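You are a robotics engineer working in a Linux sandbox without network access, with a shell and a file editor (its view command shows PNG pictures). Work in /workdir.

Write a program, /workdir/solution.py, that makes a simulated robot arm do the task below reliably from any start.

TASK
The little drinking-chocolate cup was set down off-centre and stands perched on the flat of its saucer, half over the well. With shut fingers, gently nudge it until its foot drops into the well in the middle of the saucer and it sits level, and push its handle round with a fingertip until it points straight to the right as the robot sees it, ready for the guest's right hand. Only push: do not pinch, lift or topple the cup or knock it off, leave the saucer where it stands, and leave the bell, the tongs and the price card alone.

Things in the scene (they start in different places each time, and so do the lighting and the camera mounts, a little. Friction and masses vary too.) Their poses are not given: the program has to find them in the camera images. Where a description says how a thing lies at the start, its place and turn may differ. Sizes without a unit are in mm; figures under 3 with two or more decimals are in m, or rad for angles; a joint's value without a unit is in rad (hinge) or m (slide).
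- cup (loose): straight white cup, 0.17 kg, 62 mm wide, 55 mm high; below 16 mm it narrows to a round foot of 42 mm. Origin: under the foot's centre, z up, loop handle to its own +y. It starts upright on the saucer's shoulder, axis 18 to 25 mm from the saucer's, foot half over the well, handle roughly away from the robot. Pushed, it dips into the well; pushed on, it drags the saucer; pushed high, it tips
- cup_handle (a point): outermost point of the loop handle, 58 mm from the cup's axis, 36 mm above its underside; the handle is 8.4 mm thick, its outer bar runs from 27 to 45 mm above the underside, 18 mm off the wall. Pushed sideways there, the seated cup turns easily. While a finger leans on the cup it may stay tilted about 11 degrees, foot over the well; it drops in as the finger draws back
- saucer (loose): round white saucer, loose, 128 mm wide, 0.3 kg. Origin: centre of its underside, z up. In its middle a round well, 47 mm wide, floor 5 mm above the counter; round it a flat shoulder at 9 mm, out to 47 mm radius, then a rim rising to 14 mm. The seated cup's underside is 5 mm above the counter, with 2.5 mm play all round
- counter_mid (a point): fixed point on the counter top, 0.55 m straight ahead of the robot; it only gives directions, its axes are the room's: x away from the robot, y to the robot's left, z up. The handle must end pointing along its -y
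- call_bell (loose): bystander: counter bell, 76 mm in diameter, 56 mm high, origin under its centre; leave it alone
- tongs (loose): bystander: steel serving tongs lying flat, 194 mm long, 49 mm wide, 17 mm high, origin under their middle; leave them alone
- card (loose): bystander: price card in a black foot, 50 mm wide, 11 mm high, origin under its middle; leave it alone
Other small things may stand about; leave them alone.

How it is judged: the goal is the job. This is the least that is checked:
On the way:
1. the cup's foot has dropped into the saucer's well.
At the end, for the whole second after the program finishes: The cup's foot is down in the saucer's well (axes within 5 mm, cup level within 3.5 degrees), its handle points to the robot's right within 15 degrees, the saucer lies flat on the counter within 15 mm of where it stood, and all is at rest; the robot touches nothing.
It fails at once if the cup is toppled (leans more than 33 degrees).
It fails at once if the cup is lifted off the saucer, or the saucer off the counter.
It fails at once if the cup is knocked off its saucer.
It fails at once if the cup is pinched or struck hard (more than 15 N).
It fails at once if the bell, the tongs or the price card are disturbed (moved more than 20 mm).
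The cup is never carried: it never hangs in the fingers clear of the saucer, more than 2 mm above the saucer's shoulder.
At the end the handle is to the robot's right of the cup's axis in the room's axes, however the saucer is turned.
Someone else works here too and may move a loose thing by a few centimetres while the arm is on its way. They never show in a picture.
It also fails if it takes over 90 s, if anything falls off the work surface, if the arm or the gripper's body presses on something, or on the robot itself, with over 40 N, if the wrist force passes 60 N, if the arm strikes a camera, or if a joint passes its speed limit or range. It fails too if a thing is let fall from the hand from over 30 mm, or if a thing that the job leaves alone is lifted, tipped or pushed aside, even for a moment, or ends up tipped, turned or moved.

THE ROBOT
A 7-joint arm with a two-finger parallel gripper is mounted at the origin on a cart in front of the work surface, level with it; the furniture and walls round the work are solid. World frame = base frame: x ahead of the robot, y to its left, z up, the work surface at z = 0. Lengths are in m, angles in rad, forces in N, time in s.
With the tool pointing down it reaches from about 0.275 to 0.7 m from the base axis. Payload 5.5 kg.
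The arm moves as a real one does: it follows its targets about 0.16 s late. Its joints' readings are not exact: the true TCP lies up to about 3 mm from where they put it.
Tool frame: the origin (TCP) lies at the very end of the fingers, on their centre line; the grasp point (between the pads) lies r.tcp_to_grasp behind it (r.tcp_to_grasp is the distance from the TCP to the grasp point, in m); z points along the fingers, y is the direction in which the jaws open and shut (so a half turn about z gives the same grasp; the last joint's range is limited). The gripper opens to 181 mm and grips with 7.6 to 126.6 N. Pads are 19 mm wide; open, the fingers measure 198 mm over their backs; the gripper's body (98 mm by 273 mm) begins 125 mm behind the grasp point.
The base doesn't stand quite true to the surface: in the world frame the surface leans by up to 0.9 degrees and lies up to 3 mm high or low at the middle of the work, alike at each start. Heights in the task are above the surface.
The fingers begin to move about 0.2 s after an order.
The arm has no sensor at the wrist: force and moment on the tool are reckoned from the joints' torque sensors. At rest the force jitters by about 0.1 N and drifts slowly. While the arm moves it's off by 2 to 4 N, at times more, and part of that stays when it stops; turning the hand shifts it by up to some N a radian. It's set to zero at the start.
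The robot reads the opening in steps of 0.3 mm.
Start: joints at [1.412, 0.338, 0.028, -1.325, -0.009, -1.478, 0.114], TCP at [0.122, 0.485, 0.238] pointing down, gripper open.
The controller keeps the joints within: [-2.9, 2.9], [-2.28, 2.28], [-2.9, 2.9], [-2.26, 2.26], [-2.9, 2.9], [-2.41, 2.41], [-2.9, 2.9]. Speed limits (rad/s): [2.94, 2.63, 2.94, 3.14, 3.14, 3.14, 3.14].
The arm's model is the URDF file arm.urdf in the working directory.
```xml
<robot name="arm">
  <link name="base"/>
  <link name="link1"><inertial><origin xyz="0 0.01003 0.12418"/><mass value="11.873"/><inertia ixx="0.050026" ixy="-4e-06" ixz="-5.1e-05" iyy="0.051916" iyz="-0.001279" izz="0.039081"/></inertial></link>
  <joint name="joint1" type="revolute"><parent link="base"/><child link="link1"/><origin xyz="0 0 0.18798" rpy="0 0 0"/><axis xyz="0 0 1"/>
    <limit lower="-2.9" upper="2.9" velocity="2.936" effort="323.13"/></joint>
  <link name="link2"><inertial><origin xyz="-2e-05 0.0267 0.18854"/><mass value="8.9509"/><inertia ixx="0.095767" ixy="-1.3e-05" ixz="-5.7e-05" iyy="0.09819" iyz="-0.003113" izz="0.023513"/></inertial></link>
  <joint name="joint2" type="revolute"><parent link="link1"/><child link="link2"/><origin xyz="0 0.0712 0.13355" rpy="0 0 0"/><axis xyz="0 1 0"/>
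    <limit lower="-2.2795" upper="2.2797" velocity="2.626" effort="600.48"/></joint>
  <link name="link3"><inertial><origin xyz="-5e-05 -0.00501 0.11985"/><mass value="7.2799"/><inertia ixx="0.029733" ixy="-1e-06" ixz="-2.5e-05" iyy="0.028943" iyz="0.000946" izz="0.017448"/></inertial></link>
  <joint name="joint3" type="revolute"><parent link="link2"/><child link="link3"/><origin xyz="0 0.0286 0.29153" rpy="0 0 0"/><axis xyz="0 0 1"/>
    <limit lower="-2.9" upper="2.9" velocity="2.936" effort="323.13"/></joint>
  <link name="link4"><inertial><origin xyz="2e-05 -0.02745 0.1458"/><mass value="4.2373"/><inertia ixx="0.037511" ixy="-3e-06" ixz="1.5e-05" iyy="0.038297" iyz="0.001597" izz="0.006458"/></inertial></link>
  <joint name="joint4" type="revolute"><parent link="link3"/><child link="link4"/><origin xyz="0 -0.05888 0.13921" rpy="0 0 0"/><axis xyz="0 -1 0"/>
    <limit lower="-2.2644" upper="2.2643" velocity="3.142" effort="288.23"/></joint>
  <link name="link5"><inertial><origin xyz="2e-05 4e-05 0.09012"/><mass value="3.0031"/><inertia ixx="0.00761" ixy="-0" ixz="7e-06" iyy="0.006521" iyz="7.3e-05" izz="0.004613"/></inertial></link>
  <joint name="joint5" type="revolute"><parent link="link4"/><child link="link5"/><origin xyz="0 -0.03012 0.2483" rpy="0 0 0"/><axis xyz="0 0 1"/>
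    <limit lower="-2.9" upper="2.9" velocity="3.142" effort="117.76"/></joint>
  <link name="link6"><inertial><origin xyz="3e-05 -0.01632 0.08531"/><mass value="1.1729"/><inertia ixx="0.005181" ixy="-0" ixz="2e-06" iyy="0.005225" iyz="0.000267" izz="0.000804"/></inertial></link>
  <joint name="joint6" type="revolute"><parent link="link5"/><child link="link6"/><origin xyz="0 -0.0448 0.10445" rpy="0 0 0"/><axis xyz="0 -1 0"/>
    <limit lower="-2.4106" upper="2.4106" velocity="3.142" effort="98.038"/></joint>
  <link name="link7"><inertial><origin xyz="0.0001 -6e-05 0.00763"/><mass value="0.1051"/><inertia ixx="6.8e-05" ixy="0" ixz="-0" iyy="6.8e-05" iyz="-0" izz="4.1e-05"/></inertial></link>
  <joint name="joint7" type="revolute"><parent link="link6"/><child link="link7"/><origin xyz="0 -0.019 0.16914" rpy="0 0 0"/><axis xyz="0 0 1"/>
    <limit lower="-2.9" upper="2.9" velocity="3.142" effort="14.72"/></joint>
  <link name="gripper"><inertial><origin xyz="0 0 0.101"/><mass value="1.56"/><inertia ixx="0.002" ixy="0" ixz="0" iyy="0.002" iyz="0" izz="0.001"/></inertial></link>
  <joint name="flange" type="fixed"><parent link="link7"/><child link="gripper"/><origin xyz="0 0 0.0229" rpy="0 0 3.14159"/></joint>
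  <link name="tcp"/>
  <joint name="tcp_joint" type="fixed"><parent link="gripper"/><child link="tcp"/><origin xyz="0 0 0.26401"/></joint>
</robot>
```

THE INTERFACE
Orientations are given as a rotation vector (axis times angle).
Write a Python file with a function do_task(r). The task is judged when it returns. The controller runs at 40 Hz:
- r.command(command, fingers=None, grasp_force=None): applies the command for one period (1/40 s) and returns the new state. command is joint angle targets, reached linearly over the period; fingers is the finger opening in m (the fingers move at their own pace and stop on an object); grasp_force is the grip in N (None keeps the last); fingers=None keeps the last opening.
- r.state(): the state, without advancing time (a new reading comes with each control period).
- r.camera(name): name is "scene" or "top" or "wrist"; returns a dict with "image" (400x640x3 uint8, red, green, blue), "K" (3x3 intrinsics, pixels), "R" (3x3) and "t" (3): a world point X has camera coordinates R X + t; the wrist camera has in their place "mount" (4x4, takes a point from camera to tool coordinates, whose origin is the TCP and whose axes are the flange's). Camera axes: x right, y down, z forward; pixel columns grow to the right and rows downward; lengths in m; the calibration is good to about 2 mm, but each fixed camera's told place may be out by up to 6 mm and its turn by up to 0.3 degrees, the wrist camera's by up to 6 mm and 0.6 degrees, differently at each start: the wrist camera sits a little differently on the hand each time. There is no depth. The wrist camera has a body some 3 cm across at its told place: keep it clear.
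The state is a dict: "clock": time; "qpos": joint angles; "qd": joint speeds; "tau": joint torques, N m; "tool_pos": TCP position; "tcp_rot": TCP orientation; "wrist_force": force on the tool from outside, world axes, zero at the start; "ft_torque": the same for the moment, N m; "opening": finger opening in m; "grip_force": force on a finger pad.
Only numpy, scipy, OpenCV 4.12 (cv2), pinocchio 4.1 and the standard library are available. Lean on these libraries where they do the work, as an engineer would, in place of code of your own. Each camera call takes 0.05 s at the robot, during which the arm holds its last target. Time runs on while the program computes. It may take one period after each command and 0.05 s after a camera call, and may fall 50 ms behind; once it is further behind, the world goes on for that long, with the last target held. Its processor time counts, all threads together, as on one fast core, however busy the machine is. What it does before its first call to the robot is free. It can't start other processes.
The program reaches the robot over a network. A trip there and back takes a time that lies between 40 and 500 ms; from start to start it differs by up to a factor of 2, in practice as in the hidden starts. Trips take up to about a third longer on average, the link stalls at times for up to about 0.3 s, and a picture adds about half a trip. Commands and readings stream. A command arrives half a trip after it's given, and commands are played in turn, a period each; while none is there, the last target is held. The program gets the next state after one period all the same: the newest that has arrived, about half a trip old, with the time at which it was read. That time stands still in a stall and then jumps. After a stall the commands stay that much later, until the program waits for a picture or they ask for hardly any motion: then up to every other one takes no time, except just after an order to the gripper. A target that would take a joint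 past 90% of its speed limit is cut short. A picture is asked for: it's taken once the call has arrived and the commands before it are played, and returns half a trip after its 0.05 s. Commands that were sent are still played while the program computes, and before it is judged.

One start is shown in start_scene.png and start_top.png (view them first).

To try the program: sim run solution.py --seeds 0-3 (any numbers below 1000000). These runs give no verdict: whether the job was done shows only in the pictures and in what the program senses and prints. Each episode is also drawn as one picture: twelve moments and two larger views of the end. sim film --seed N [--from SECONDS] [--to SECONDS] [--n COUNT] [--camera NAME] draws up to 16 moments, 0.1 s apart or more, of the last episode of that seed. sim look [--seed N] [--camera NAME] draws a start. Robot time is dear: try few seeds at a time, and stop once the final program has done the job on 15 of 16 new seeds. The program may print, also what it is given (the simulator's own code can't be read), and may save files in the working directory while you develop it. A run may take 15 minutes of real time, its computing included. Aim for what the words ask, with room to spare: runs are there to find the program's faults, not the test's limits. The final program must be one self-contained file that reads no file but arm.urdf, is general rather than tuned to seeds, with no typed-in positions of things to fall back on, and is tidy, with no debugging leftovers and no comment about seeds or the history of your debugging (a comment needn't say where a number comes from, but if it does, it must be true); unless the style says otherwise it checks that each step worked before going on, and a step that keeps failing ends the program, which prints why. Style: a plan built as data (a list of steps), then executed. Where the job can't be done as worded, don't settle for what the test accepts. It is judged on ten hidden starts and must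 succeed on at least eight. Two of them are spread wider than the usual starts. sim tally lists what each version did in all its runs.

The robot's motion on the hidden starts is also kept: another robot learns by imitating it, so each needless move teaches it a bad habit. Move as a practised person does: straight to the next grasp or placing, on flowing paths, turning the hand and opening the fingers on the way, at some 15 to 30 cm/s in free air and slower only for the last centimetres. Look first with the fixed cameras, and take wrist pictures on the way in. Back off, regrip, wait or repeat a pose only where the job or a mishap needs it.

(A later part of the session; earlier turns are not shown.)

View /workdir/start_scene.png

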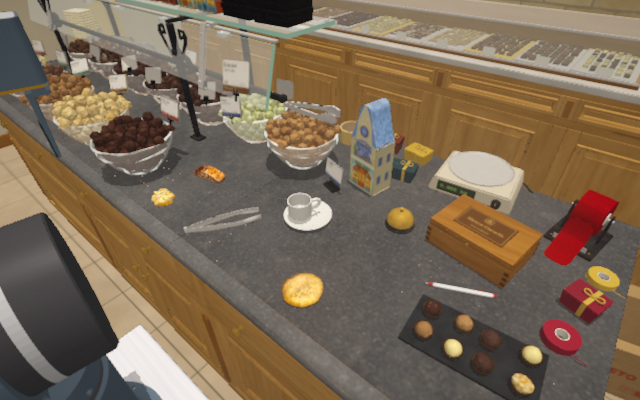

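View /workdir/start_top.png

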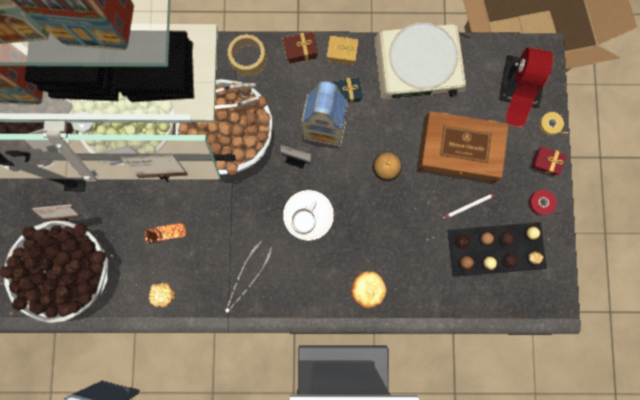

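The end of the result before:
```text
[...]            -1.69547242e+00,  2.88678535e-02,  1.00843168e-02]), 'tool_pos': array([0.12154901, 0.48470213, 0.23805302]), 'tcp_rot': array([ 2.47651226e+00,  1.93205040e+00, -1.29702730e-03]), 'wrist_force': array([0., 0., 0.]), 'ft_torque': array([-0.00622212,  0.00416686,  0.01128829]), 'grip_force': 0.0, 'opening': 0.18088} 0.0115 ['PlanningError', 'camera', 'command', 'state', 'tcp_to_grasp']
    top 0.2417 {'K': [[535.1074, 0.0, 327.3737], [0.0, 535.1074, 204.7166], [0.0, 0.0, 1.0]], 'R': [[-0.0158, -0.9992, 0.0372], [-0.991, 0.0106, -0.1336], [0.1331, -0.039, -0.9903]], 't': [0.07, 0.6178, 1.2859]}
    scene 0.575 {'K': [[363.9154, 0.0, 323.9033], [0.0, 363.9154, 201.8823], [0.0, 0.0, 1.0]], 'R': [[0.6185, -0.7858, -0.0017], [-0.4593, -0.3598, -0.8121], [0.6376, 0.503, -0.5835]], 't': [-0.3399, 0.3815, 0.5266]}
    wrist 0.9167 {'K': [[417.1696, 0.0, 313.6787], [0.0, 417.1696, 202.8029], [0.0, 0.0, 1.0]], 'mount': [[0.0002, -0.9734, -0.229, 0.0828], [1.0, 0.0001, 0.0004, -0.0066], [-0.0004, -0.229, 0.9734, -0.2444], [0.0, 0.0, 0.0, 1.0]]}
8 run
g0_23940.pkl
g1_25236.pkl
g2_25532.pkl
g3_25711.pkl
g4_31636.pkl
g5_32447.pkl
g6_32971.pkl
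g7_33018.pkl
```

```bash
cd /workdir; cat > dev/crop.py <<'E'
import pickle,glob,cv2,numpy as np
rows=[];rows2=[]
for f in sorted(glob.glob('data/g*.pkl')):
    d=pickle.load(open(f,'rb'))
    for n,rr,h in (('top',rows,90),('scene',rows2,90)):
        c=d[n];p=c['K']@(c['R']@np.array([.55,.1,0])+c['t']);p=(p[:2]/p[2]).astype(int)
        rr.append(cv2.resize(c['image'][p[1]-h:p[1]+h,p[0]-h:p[0]+h,::-1],None,fx=2.5,fy=2.5,interpolation=cv2.INTER_CUBIC))
    print(-d['top']['R'].T@d['top']['t'],-d['scene']['R'].T@d['scene']['t'])
cv2.imwrite('a.png',np.vstack([np.hstack(rows[:4]),np.hstack(rows[4:])]))
cv2.imwrite('b.png',np.vstack([np.hstack(rows2[:4]),np.hstack(rows2[4:])]))
E
python dev/crop.py
```

View /workdir/a.png

View /workdir/b.png

```text
[0.44081446 0.10459221 1.35681566] [ 0.07980992 -0.38289008  0.62220348]
[0.44226708 0.09692668 1.3806993 ] [ 0.06849701 -0.38977657  0.63244063]
[0.42700199 0.09741332 1.38573237] [ 0.05895632 -0.40150305  0.62828874]
[0.44102532 0.11533568 1.36117182] [ 0.06364636 -0.40130582  0.61970727]
[0.44301443 0.10275839 1.35344151] [ 0.07495183 -0.37883039  0.6437973 ]
[0.41734602 0.10330148 1.38337051] [ 0.07054586 -0.37363274  0.62066339]
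[0.42512309 0.08459004 1.38451531] [ 0.08129901 -0.37313156  0.64477292]
[0.44214416 0.11347798 1.35343415] [ 0.04972505 -0.39467458  0.61654073]
```

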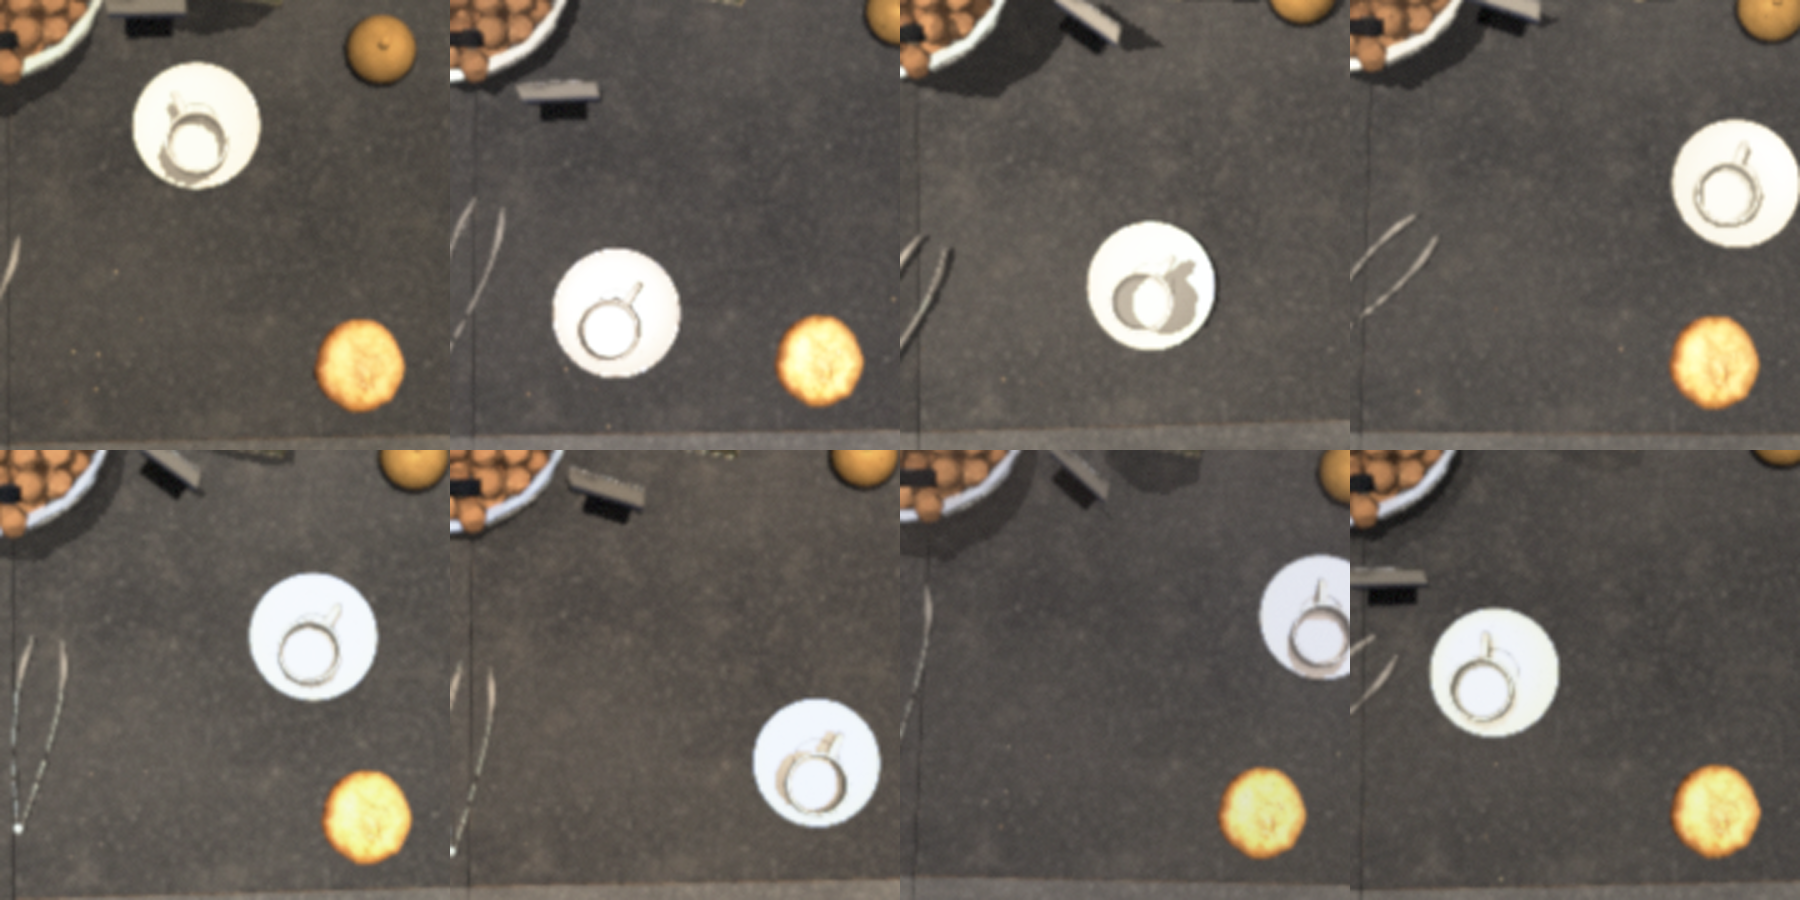

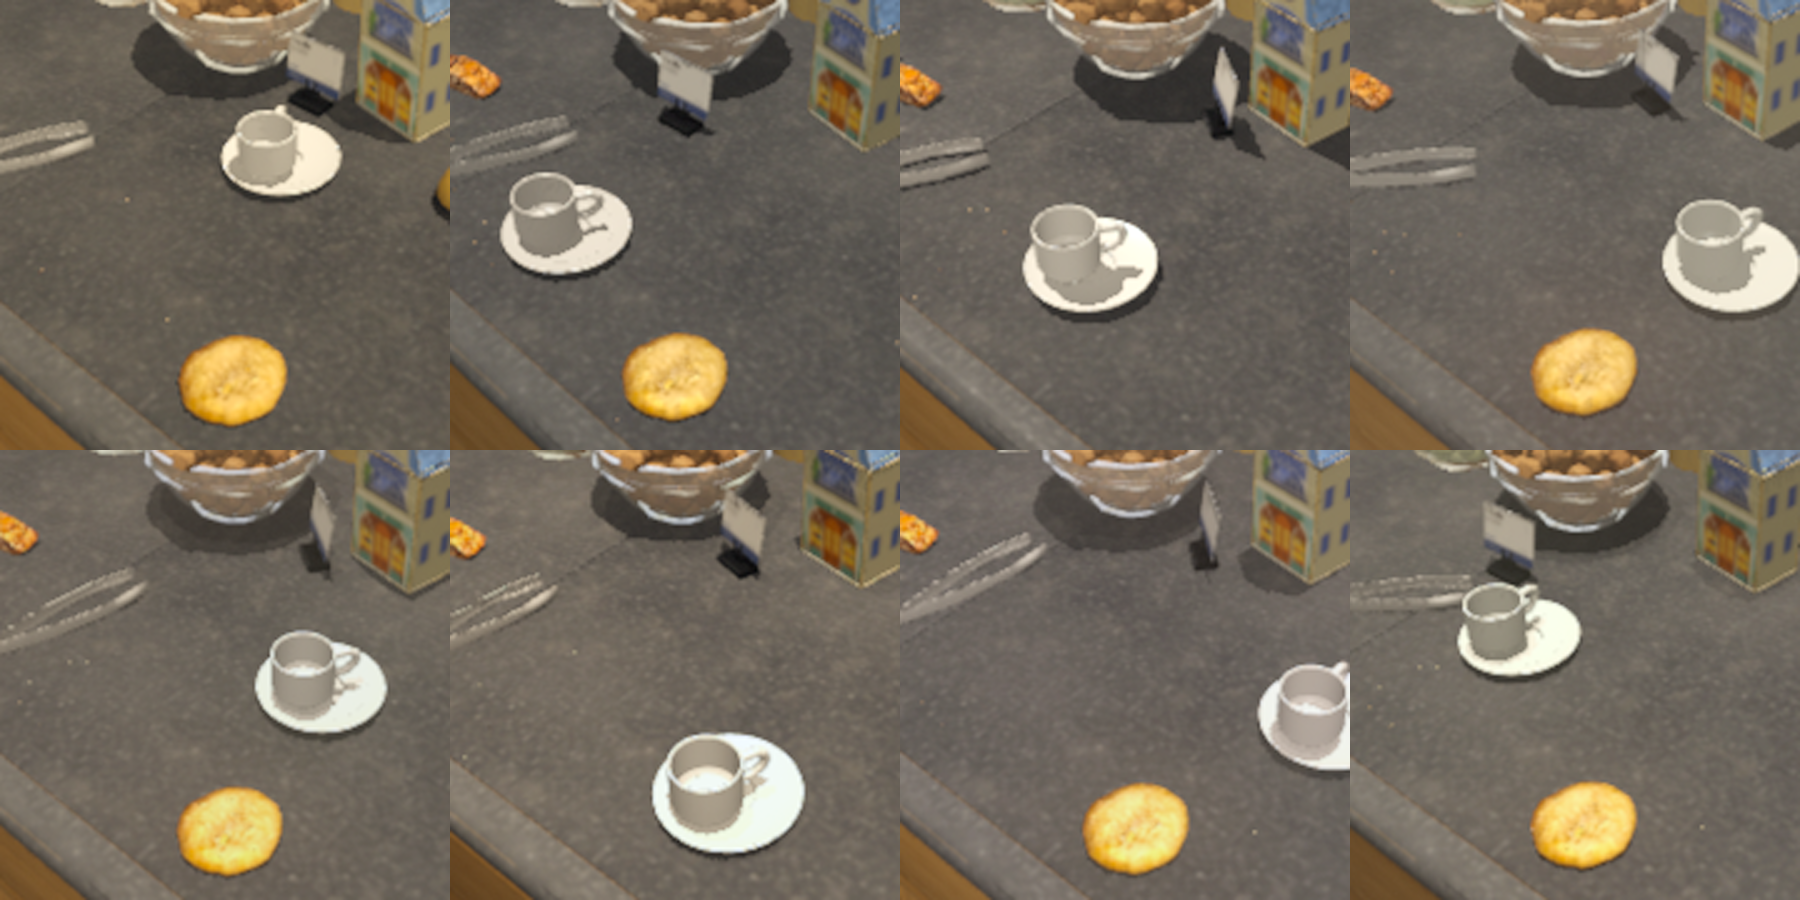

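```bash
cd /workdir; cat > dev/probe.py <<'E'
import numpy as np, pickle, time, os, cv2, pinocchio as pin
model=pin.buildModelFromUrdf('arm.urdf'); data=model.createData(); F=model.getFrameId('tcp')
def ik(q,p,R):
    q=q.copy()
    for _ in range(4):
        J=pin.computeFrameJacobian(model,data,q,F,pin.LOCAL_WORLD_ALIGNED); pin.framesForwardKinematics(model,data,q); T=data.oMf[F]
        e=np.r_[p-T.translation,pin.log3(R@T.rotation.T)]
        q+=J.T@np.linalg.solve(J@J.T+1e-6*np.eye(6),e)
    return q
def down(y): return pin.rpy.rpyToMatrix(np.pi,0,y)
def find(c):
    g=c['image'].min(2).astype(np.float32)
    rad=c['K'][0,0]*.064/1.37
    y,x=np.mgrid[-40:41,-40:41]; d=np.hypot(x,y)
    k=(d<rad-1)/np.sum(d<rad-1)-((d>rad+1)&(d<rad+6))/np.sum((d>rad+1)&(d<rad+6))
    s=cv2.filter2D(g,-1,k); v,u=np.unravel_index(s.argmax(),s.shape)
    o=-c['R'].T@c['t']; ray=c['R'].T@np.linalg.solve(c['K'],[u,v,1]); return o+ray*(.014-o[2])/ray[2]
def do_task(r):
    out=[];log=[]
    def snap(names):
        for n in names:
            c=r.camera(n); out.append((n,c,r.state()))
    snap(['top','scene','wrist'])
    S=find(out[0][1]); print(S)
    st=dict(q=r.state()['qpos'],p=r.state()['tool_pos'],y=1.325)
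    def go(p,y,T):
        n=int(T*40)
        for i in range(1,n+9):
            s=min(i/n,1); s=s**3*(10-15*s+6*s*s)
            pp=st['p']+(p-st['p'])*s
            st['q']=ik(st['q'],pp,down(st['y']+(y-st['y'])*s)); log.append((pp,r.command(st['q'],fingers=0.,grasp_force=10)))
        st['p']=p;st['y']=y
    go(np.r_[S[:2]+[-.09,0],.10],0,3); snap(['wrist','scene','top'])
    go(np.r_[S[:2]+[-.09,0],.03],0,1); snap(['wrist','scene'])
    go(np.r_[S[:2]+[-.09,0],.10],0,.7);
    go(np.r_[S[:2]+[0.02,-.05],.10],0,1); snap(['wrist','scene'])
    print(st['q'])
    pickle.dump((out,log),open(f'data/p_{int(S[0]*1000)}_{int(S[1]*1000)}.pkl','wb'))
E
sim run dev/probe.py --seeds 0-3; ls data pics
```

```text
seed 0: ran (11.03 s)
  peaks (forces smoothed over 0.04 s; joint_speed as a share of its limit): {'wrist_N': 2.42, 'joint_speed': 0.32}
  printed:
    [ 0.59444084 -0.05952911  0.014     ]
    [ 0.04958179  0.8177498  -0.31816334 -1.01494871  0.23660314 -1.34096518
     -0.22682621]
seed 1: ran (10.25 s)
  peaks (forces smoothed over 0.04 s; joint_speed as a share of its limit): {'wrist_N': 2.48, 'joint_speed': 0.25}
  printed:
    [0.65228579 0.13051756 0.014     ]
    [ 0.2637763   0.91546995 -0.1889079  -0.78249977  0.15048112 -1.45364234
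      0.13006748]
seed 2: ran (10.63 s)
  peaks (forces smoothed over 0.04 s; joint_speed as a share of its limit): {'wrist_N': 2.42, 'joint_speed': 0.19}
  printed:
    [0.48686251 0.07721528 0.014     ]
    [ 0.40406144  0.58597254 -0.39197028 -1.44876792  0.2332574  -1.1528883
     -0.02373945]
seed 3: ran (9.97 s)
  peaks (forces smoothed over 0.04 s; joint_speed as a share of its limit): {'wrist_N': 2.39, 'joint_speed': 0.19}
  printed:
    [0.46236258 0.16328116 0.014     ]
    [ 0.57975631  0.5517473  -0.37213066 -1.49583218  0.21193412 -1.13388068
      0.16805489]
seed 0 drawn, picture: /workdir/pics/film_12_0.png
seed 1 drawn, picture: /workdir/pics/film_12_1.png
seed 2 drawn, picture: /workdir/pics/film_12_2.png
seed 3 drawn, picture: /workdir/pics/film_12_3.png
4 run
data:
g0_23940.pkl
g1_25236.pkl
g2_25532.pkl
g3_25711.pkl
g4_31636.pkl
g5_32447.pkl
g6_32971.pkl
g7_33018.pkl
p_462_163.pkl
p_486_77.pkl
p_594_-59.pkl
p_652_130.pkl

pics:
film_12_0.png
film_12_1.png
film_12_2.png
film_12_3.png
look_1.png
look_2.png
```

```bash
cd /workdir; cat > dev/v.py <<'E'
import pickle,glob,cv2,numpy as np
rows=[]
for f in sorted(glob.glob('data/p_*.pkl')):
    o,l=pickle.load(open(f,'rb'))
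    rows.append(np.hstack([o[i][1]['image'][:,:,::-1] for i in (3,6,8)]))
cv2.imwrite('a.png',np.vstack(rows))
E
python dev/v.py
```

View /workdir/a.png

View /workdir/pics/film_12_1.png

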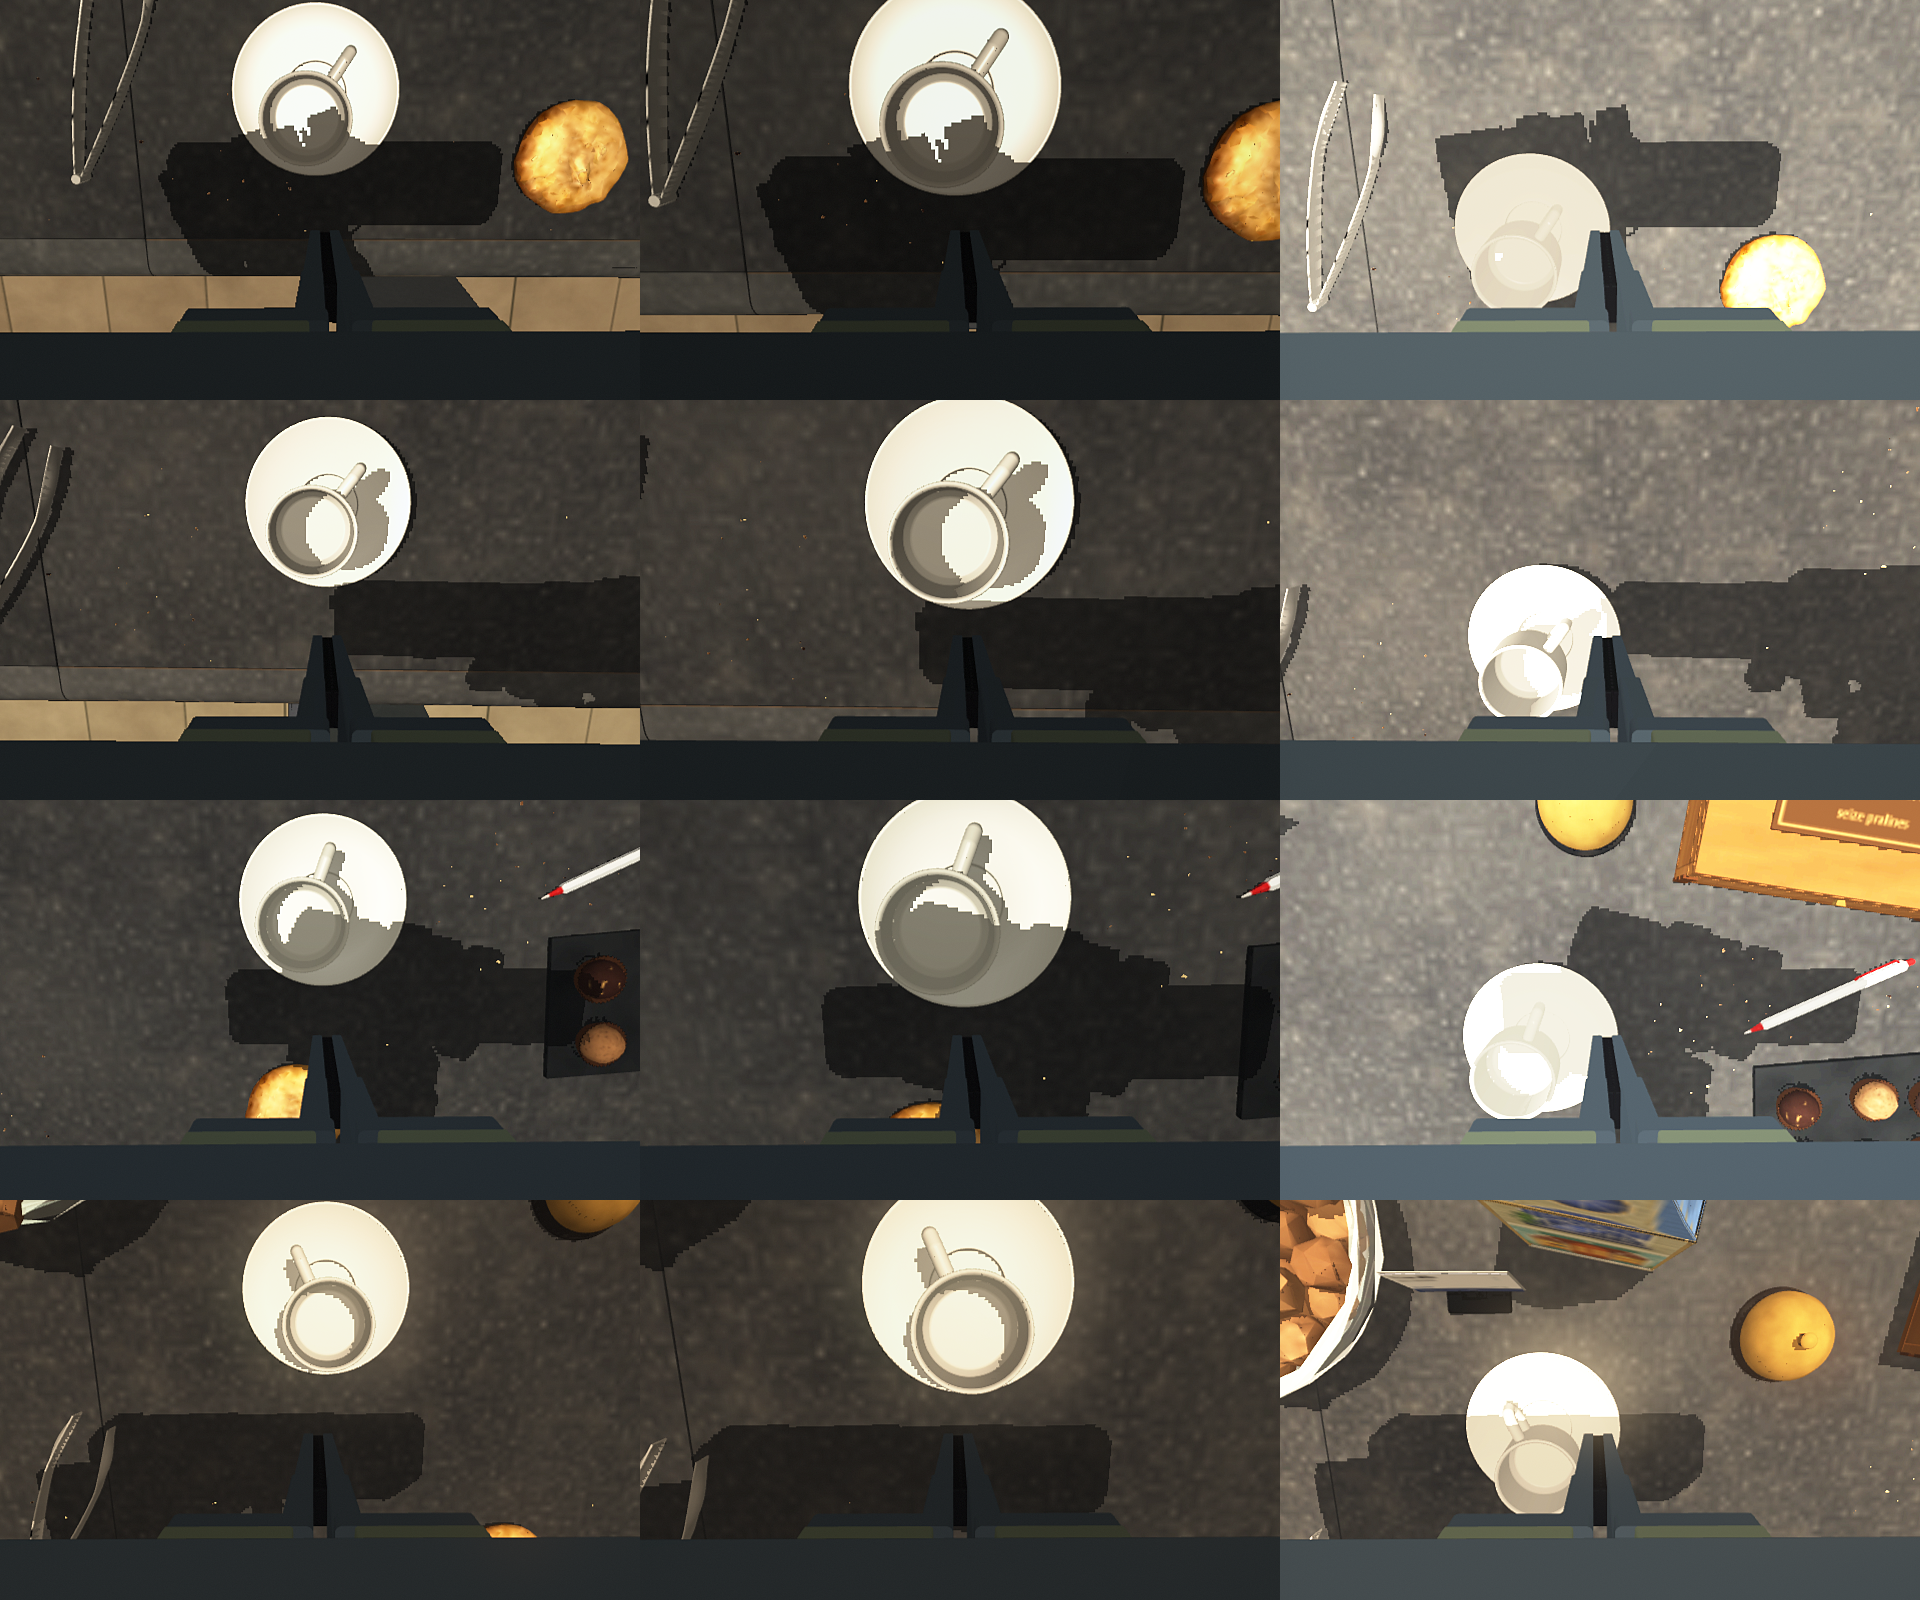

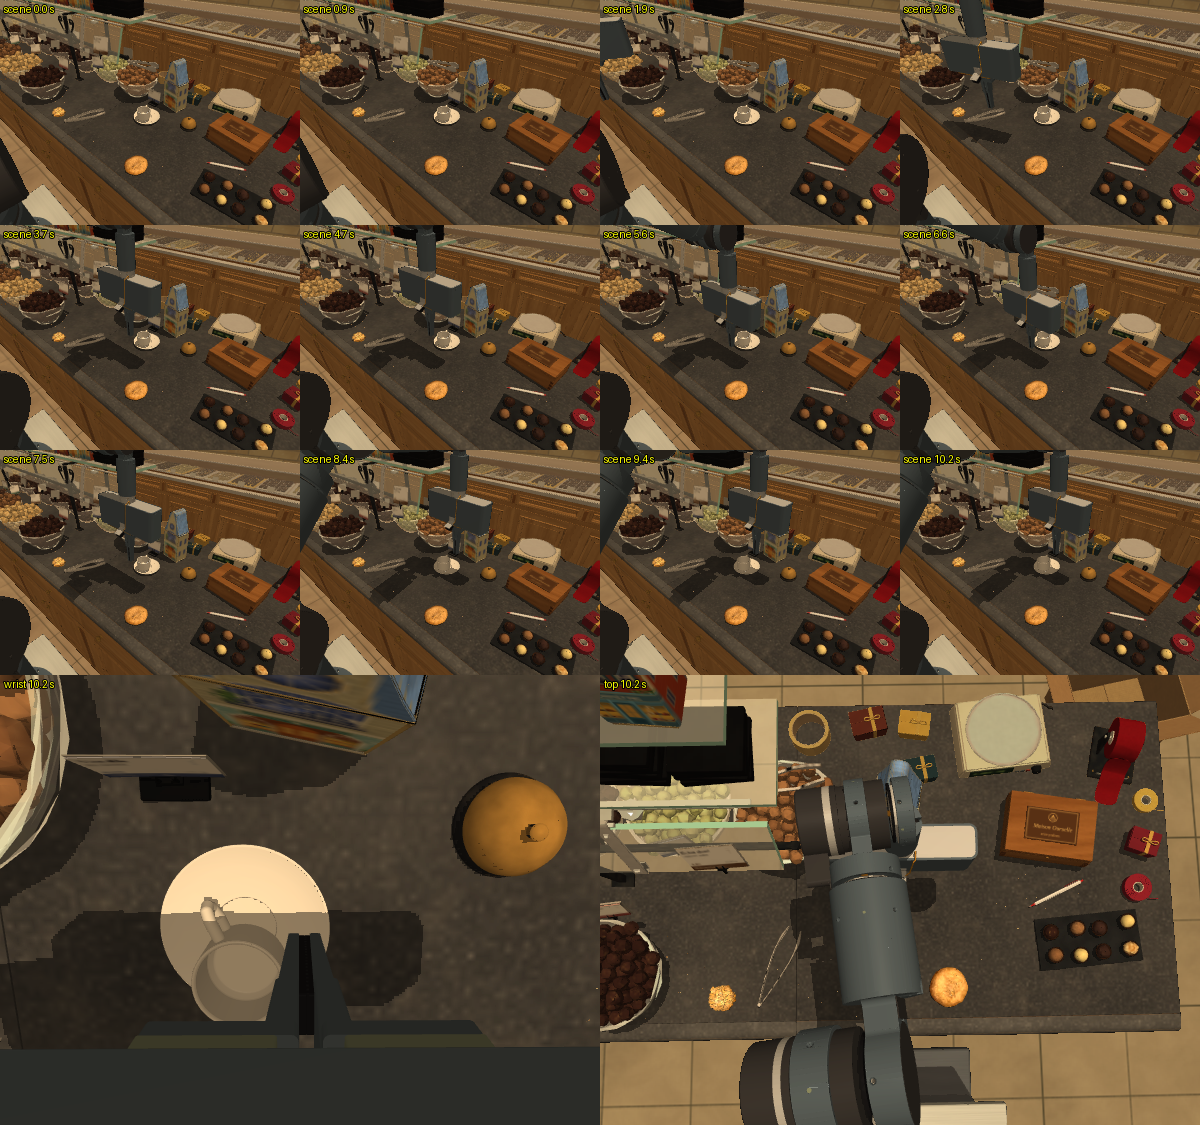

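```bash
cd /workdir; cat > dev/v2.py <<'E'
import pickle,glob,cv2,numpy as np
from scipy.spatial.transform import Rotation as Ro
rows=[]
for f in ['data/p_462_163.pkl','data/p_594_-59.pkl']:
    o,l=pickle.load(open(f,'rb'))
    t=[]
    for i in (4,7):
        n,c,s=o[i]; p=c['K']@(c['R']@s['tool_pos']+c['t']);p=(p[:2]/p[2]).astype(int)
        t.append(cv2.resize(c['image'][p[1]-90:p[1]+20,p[0]-55:p[0]+55,::-1],None,fx=6,fy=6,interpolation=cv2.INTER_CUBIC))
    w=cv2.resize(o[8][1]['image'][220:352,260:392,::-1],None,fx=5,fy=5,interpolation=cv2.INTER_NEAREST)
    rows.append(np.hstack(t+[w]))
    print([ (n,round(s['clock'],2),s['tool_pos'].round(4),s['opening']) for n,c,s in o])
cv2.imwrite('a.png',np.vstack(rows))
o,l=pickle.load(open('data/p_462_163.pkl','rb'))
cv2.imwrite('b.png',np.vstack([cv2.resize(o[0][1]['image'][0:200,50:450,::-1],None,fx=4,fy=4,interpolation=cv2.INTER_CUBIC),cv2.resize(o[1][1]['image'][0:220,50:450,::-1],None,fx=4,fy=4,interpolation=cv2.INTER_CUBIC)]))
for pp,s in l[::6]: print(round(s['clock'],3),((s['tool_pos']-pp)*1000).round(1),s['wrist_force'].round(2),s['opening'])
E
python dev/v2.py
```

View /workdir/a.png

View /workdir/b.png

```text
[('top', 0.17, array([0.1216, 0.4847, 0.2381]), 0.18088), ('scene', 0.38, array([0.1216, 0.4847, 0.2381]), 0.18088), ('wrist', 0.59, array([0.1215, 0.4847, 0.2381]), 0.18088), ('wrist', 4.01, array([0.3721, 0.1636, 0.1001]), 0.000608), ('scene', 4.23, array([0.3723, 0.1634, 0.1   ]), 0.000608), ('top', 4.45, array([0.3723, 0.1633, 0.1   ]), 0.000608), ('wrist', 5.87, array([0.3728, 0.1634, 0.0304]), 0.000608), ('scene', 6.08, array([0.3726, 0.1635, 0.0303]), 0.000608), ('wrist', 8.39, array([0.4819, 0.1129, 0.1004]), 0.000608), ('scene', 8.62, array([0.4823, 0.1138, 0.1006]), 0.000608)]
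[('top', 0.23, array([0.1215, 0.4847, 0.2381]), 0.18088), ('scene', 0.56, array([0.1216, 0.4847, 0.2381]), 0.18088), ('wrist', 0.87, array([0.1215, 0.4847, 0.2381]), 0.18088), ('wrist', 4.39, array([ 0.5044, -0.0592,  0.1004]), 0.000608), ('scene', 4.72, array([ 0.5044, -0.0595,  0.1   ]), 0.000608), ('top', 5.04, array([ 0.5044, -0.0595,  0.1   ]), 0.000608), ('wrist', 6.57, array([ 0.5047, -0.0596,  0.0303]), 0.000608), ('scene', 6.89, array([ 0.5046, -0.0596,  0.0303]), 0.000608), ('wrist', 9.32, array([ 0.6146, -0.1093,  0.1017]), 0.000608), ('scene', 9.64, array([ 0.6144, -0.1095,  0.1001]), 0.000608)]
0.625 [ 0.  0. -0.] [-0.1   0.03  0.06] 0.18088
0.775 [-0.5  0.6  0.2] [-0.09 -0.02  0.08] 0.18088
0.917 [-2.7  3.5  1.5] [-0.12  0.   -0.06] 0.18057600000000001
1.075 [-7.6 10.   3.5] [-0.58  0.27 -0.19] 0.15382400000000002
1.225 [-12.9  16.1   5.8] [-1.3  -1.17 -1.63] 0.121296
1.375 [-18.6  23.4   9.7] [ 0.03  0.28 -1.13] 0.088464
1.517 [-24.7  31.7  13.5] [-0.86 -2.34 -1.61] 0.057760000000000006
1.667 [-30.1  38.8  16.7] [-2.67  0.96 -3.42] 0.024928000000000002
1.817 [-34.8  45.1  19.5] [-0.34 -2.41 -2.42] 0.001824
1.967 [-38.4  49.8  21.6] [ 0.86 -1.93 -2.47] 0.000608
2.125 [-39.3  50.9  22.2] [-1.32 -1.99 -2.88] 0.000608
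2.275 [-39.7  51.5  22.6] [-1.13 -1.42 -1.74] 0.000608
2.417 [-39.8  52.1  23.7] [ 0.23 -1.71 -2.94] 0.000608
2.567 [-36.8  49.3  24. ] [-1.48 -1.64 -0.59] 0.000608
2.725 [-31.6  42.4  20.9] [-0.03 -2.57 -3.04] 0.000608
2.867 [-27.5  36.9  18.4] [ 0.44 -2.18 -0.74] 0.000608
3.025 [-20.7  27.8  14.6] [ 1.3  -1.86 -3.82] 0.000608
3.175 [-15.2  19.2  10.7] [ 0.9  -2.01 -1.65] 0.000608
3.317 [-12.   11.    5.6] [-1.52 -3.19 -1.97] 0.000608
3.475 [-7.8  3.7  1.1] [-0.51 -2.56 -2.11] 0.000608
3.617 [-2.8  1.2  0.3] [-1.31 -1.92 -2.8 ] 0.000608
3.775 [-0.9  0.2  0. ] [-2.25 -1.91 -3.  ] 0.000608
4.567 [-0.   0.   1.1] [-2.77 -1.41 -2.47] 0.000608
4.725 [0.1 0.  9.2] [-3.16 -1.52 -2.27] 0.000608
4.875 [ 3.6  1.6 23.8] [-2.95 -0.85 -1.41] 0.000608
5.025 [ 5.1 -0.1 33.2] [-0.22 -2.27 -1.82] 0.000608
5.175 [ 2.1 -0.9 30.4] [ 0.62 -1.39 -4.17] 0.000608
5.325 [ 1.7 -1.  19.9] [ 0.28 -1.75 -1.63] 0.000608
5.475 [ 0.5 -1.1  6.9] [ 0.93 -2.45 -1.81] 0.000608
5.625 [ 0.1 -0.5  1.1] [ 1.63 -2.15 -2.5 ] 0.000608
6.2 [ 0.1  0.2 -2.8] [ 2.16 -1.9  -1.69] 0.000608
6.358 [  0.1   0.2 -21.1] [ 2.18 -1.93 -1.62] 0.000608
6.5 [ -6.3  -1.4 -46.5] [ 0.1  -1.36 -3.95] 0.000608
6.658 [ -5.3  -0.7 -42.4] [ 0.   -1.5  -1.31] 0.000608
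6.808 [ -3.4   0.5 -19.9] [-1.64 -2.02 -2.47] 0.000608
6.958 [-2.   0.8 -5.5] [-1.91 -1.97 -2.92] 0.000608
7.108 [-3.2  0.7 -2.2] [-1.73 -3.52 -2.46] 0.000608
7.258 [-15.3   6.4  -1.4] [-1.16 -3.69 -2.72] 0.000608
7.317 [-39.7  18.3  -0.7] [-2.59 -2.72 -3.47] 0.000608
7.558 [-51.4  21.9   2.8] [-0.42 -2.61 -2.75] 0.000608
7.708 [-59.5  25.6   1.8] [-1.12 -0.8  -1.59] 0.000608
7.85 [-45.1  18.8   1.8] [-0.59 -2.09 -1.67] 0.000608
8.008 [-19.3   5.9   0.9] [-0.34 -1.7  -2.21] 0.000608
8.15 [-4.8 -1.   0.2] [-0.46 -2.83 -3.28] 0.000608
```

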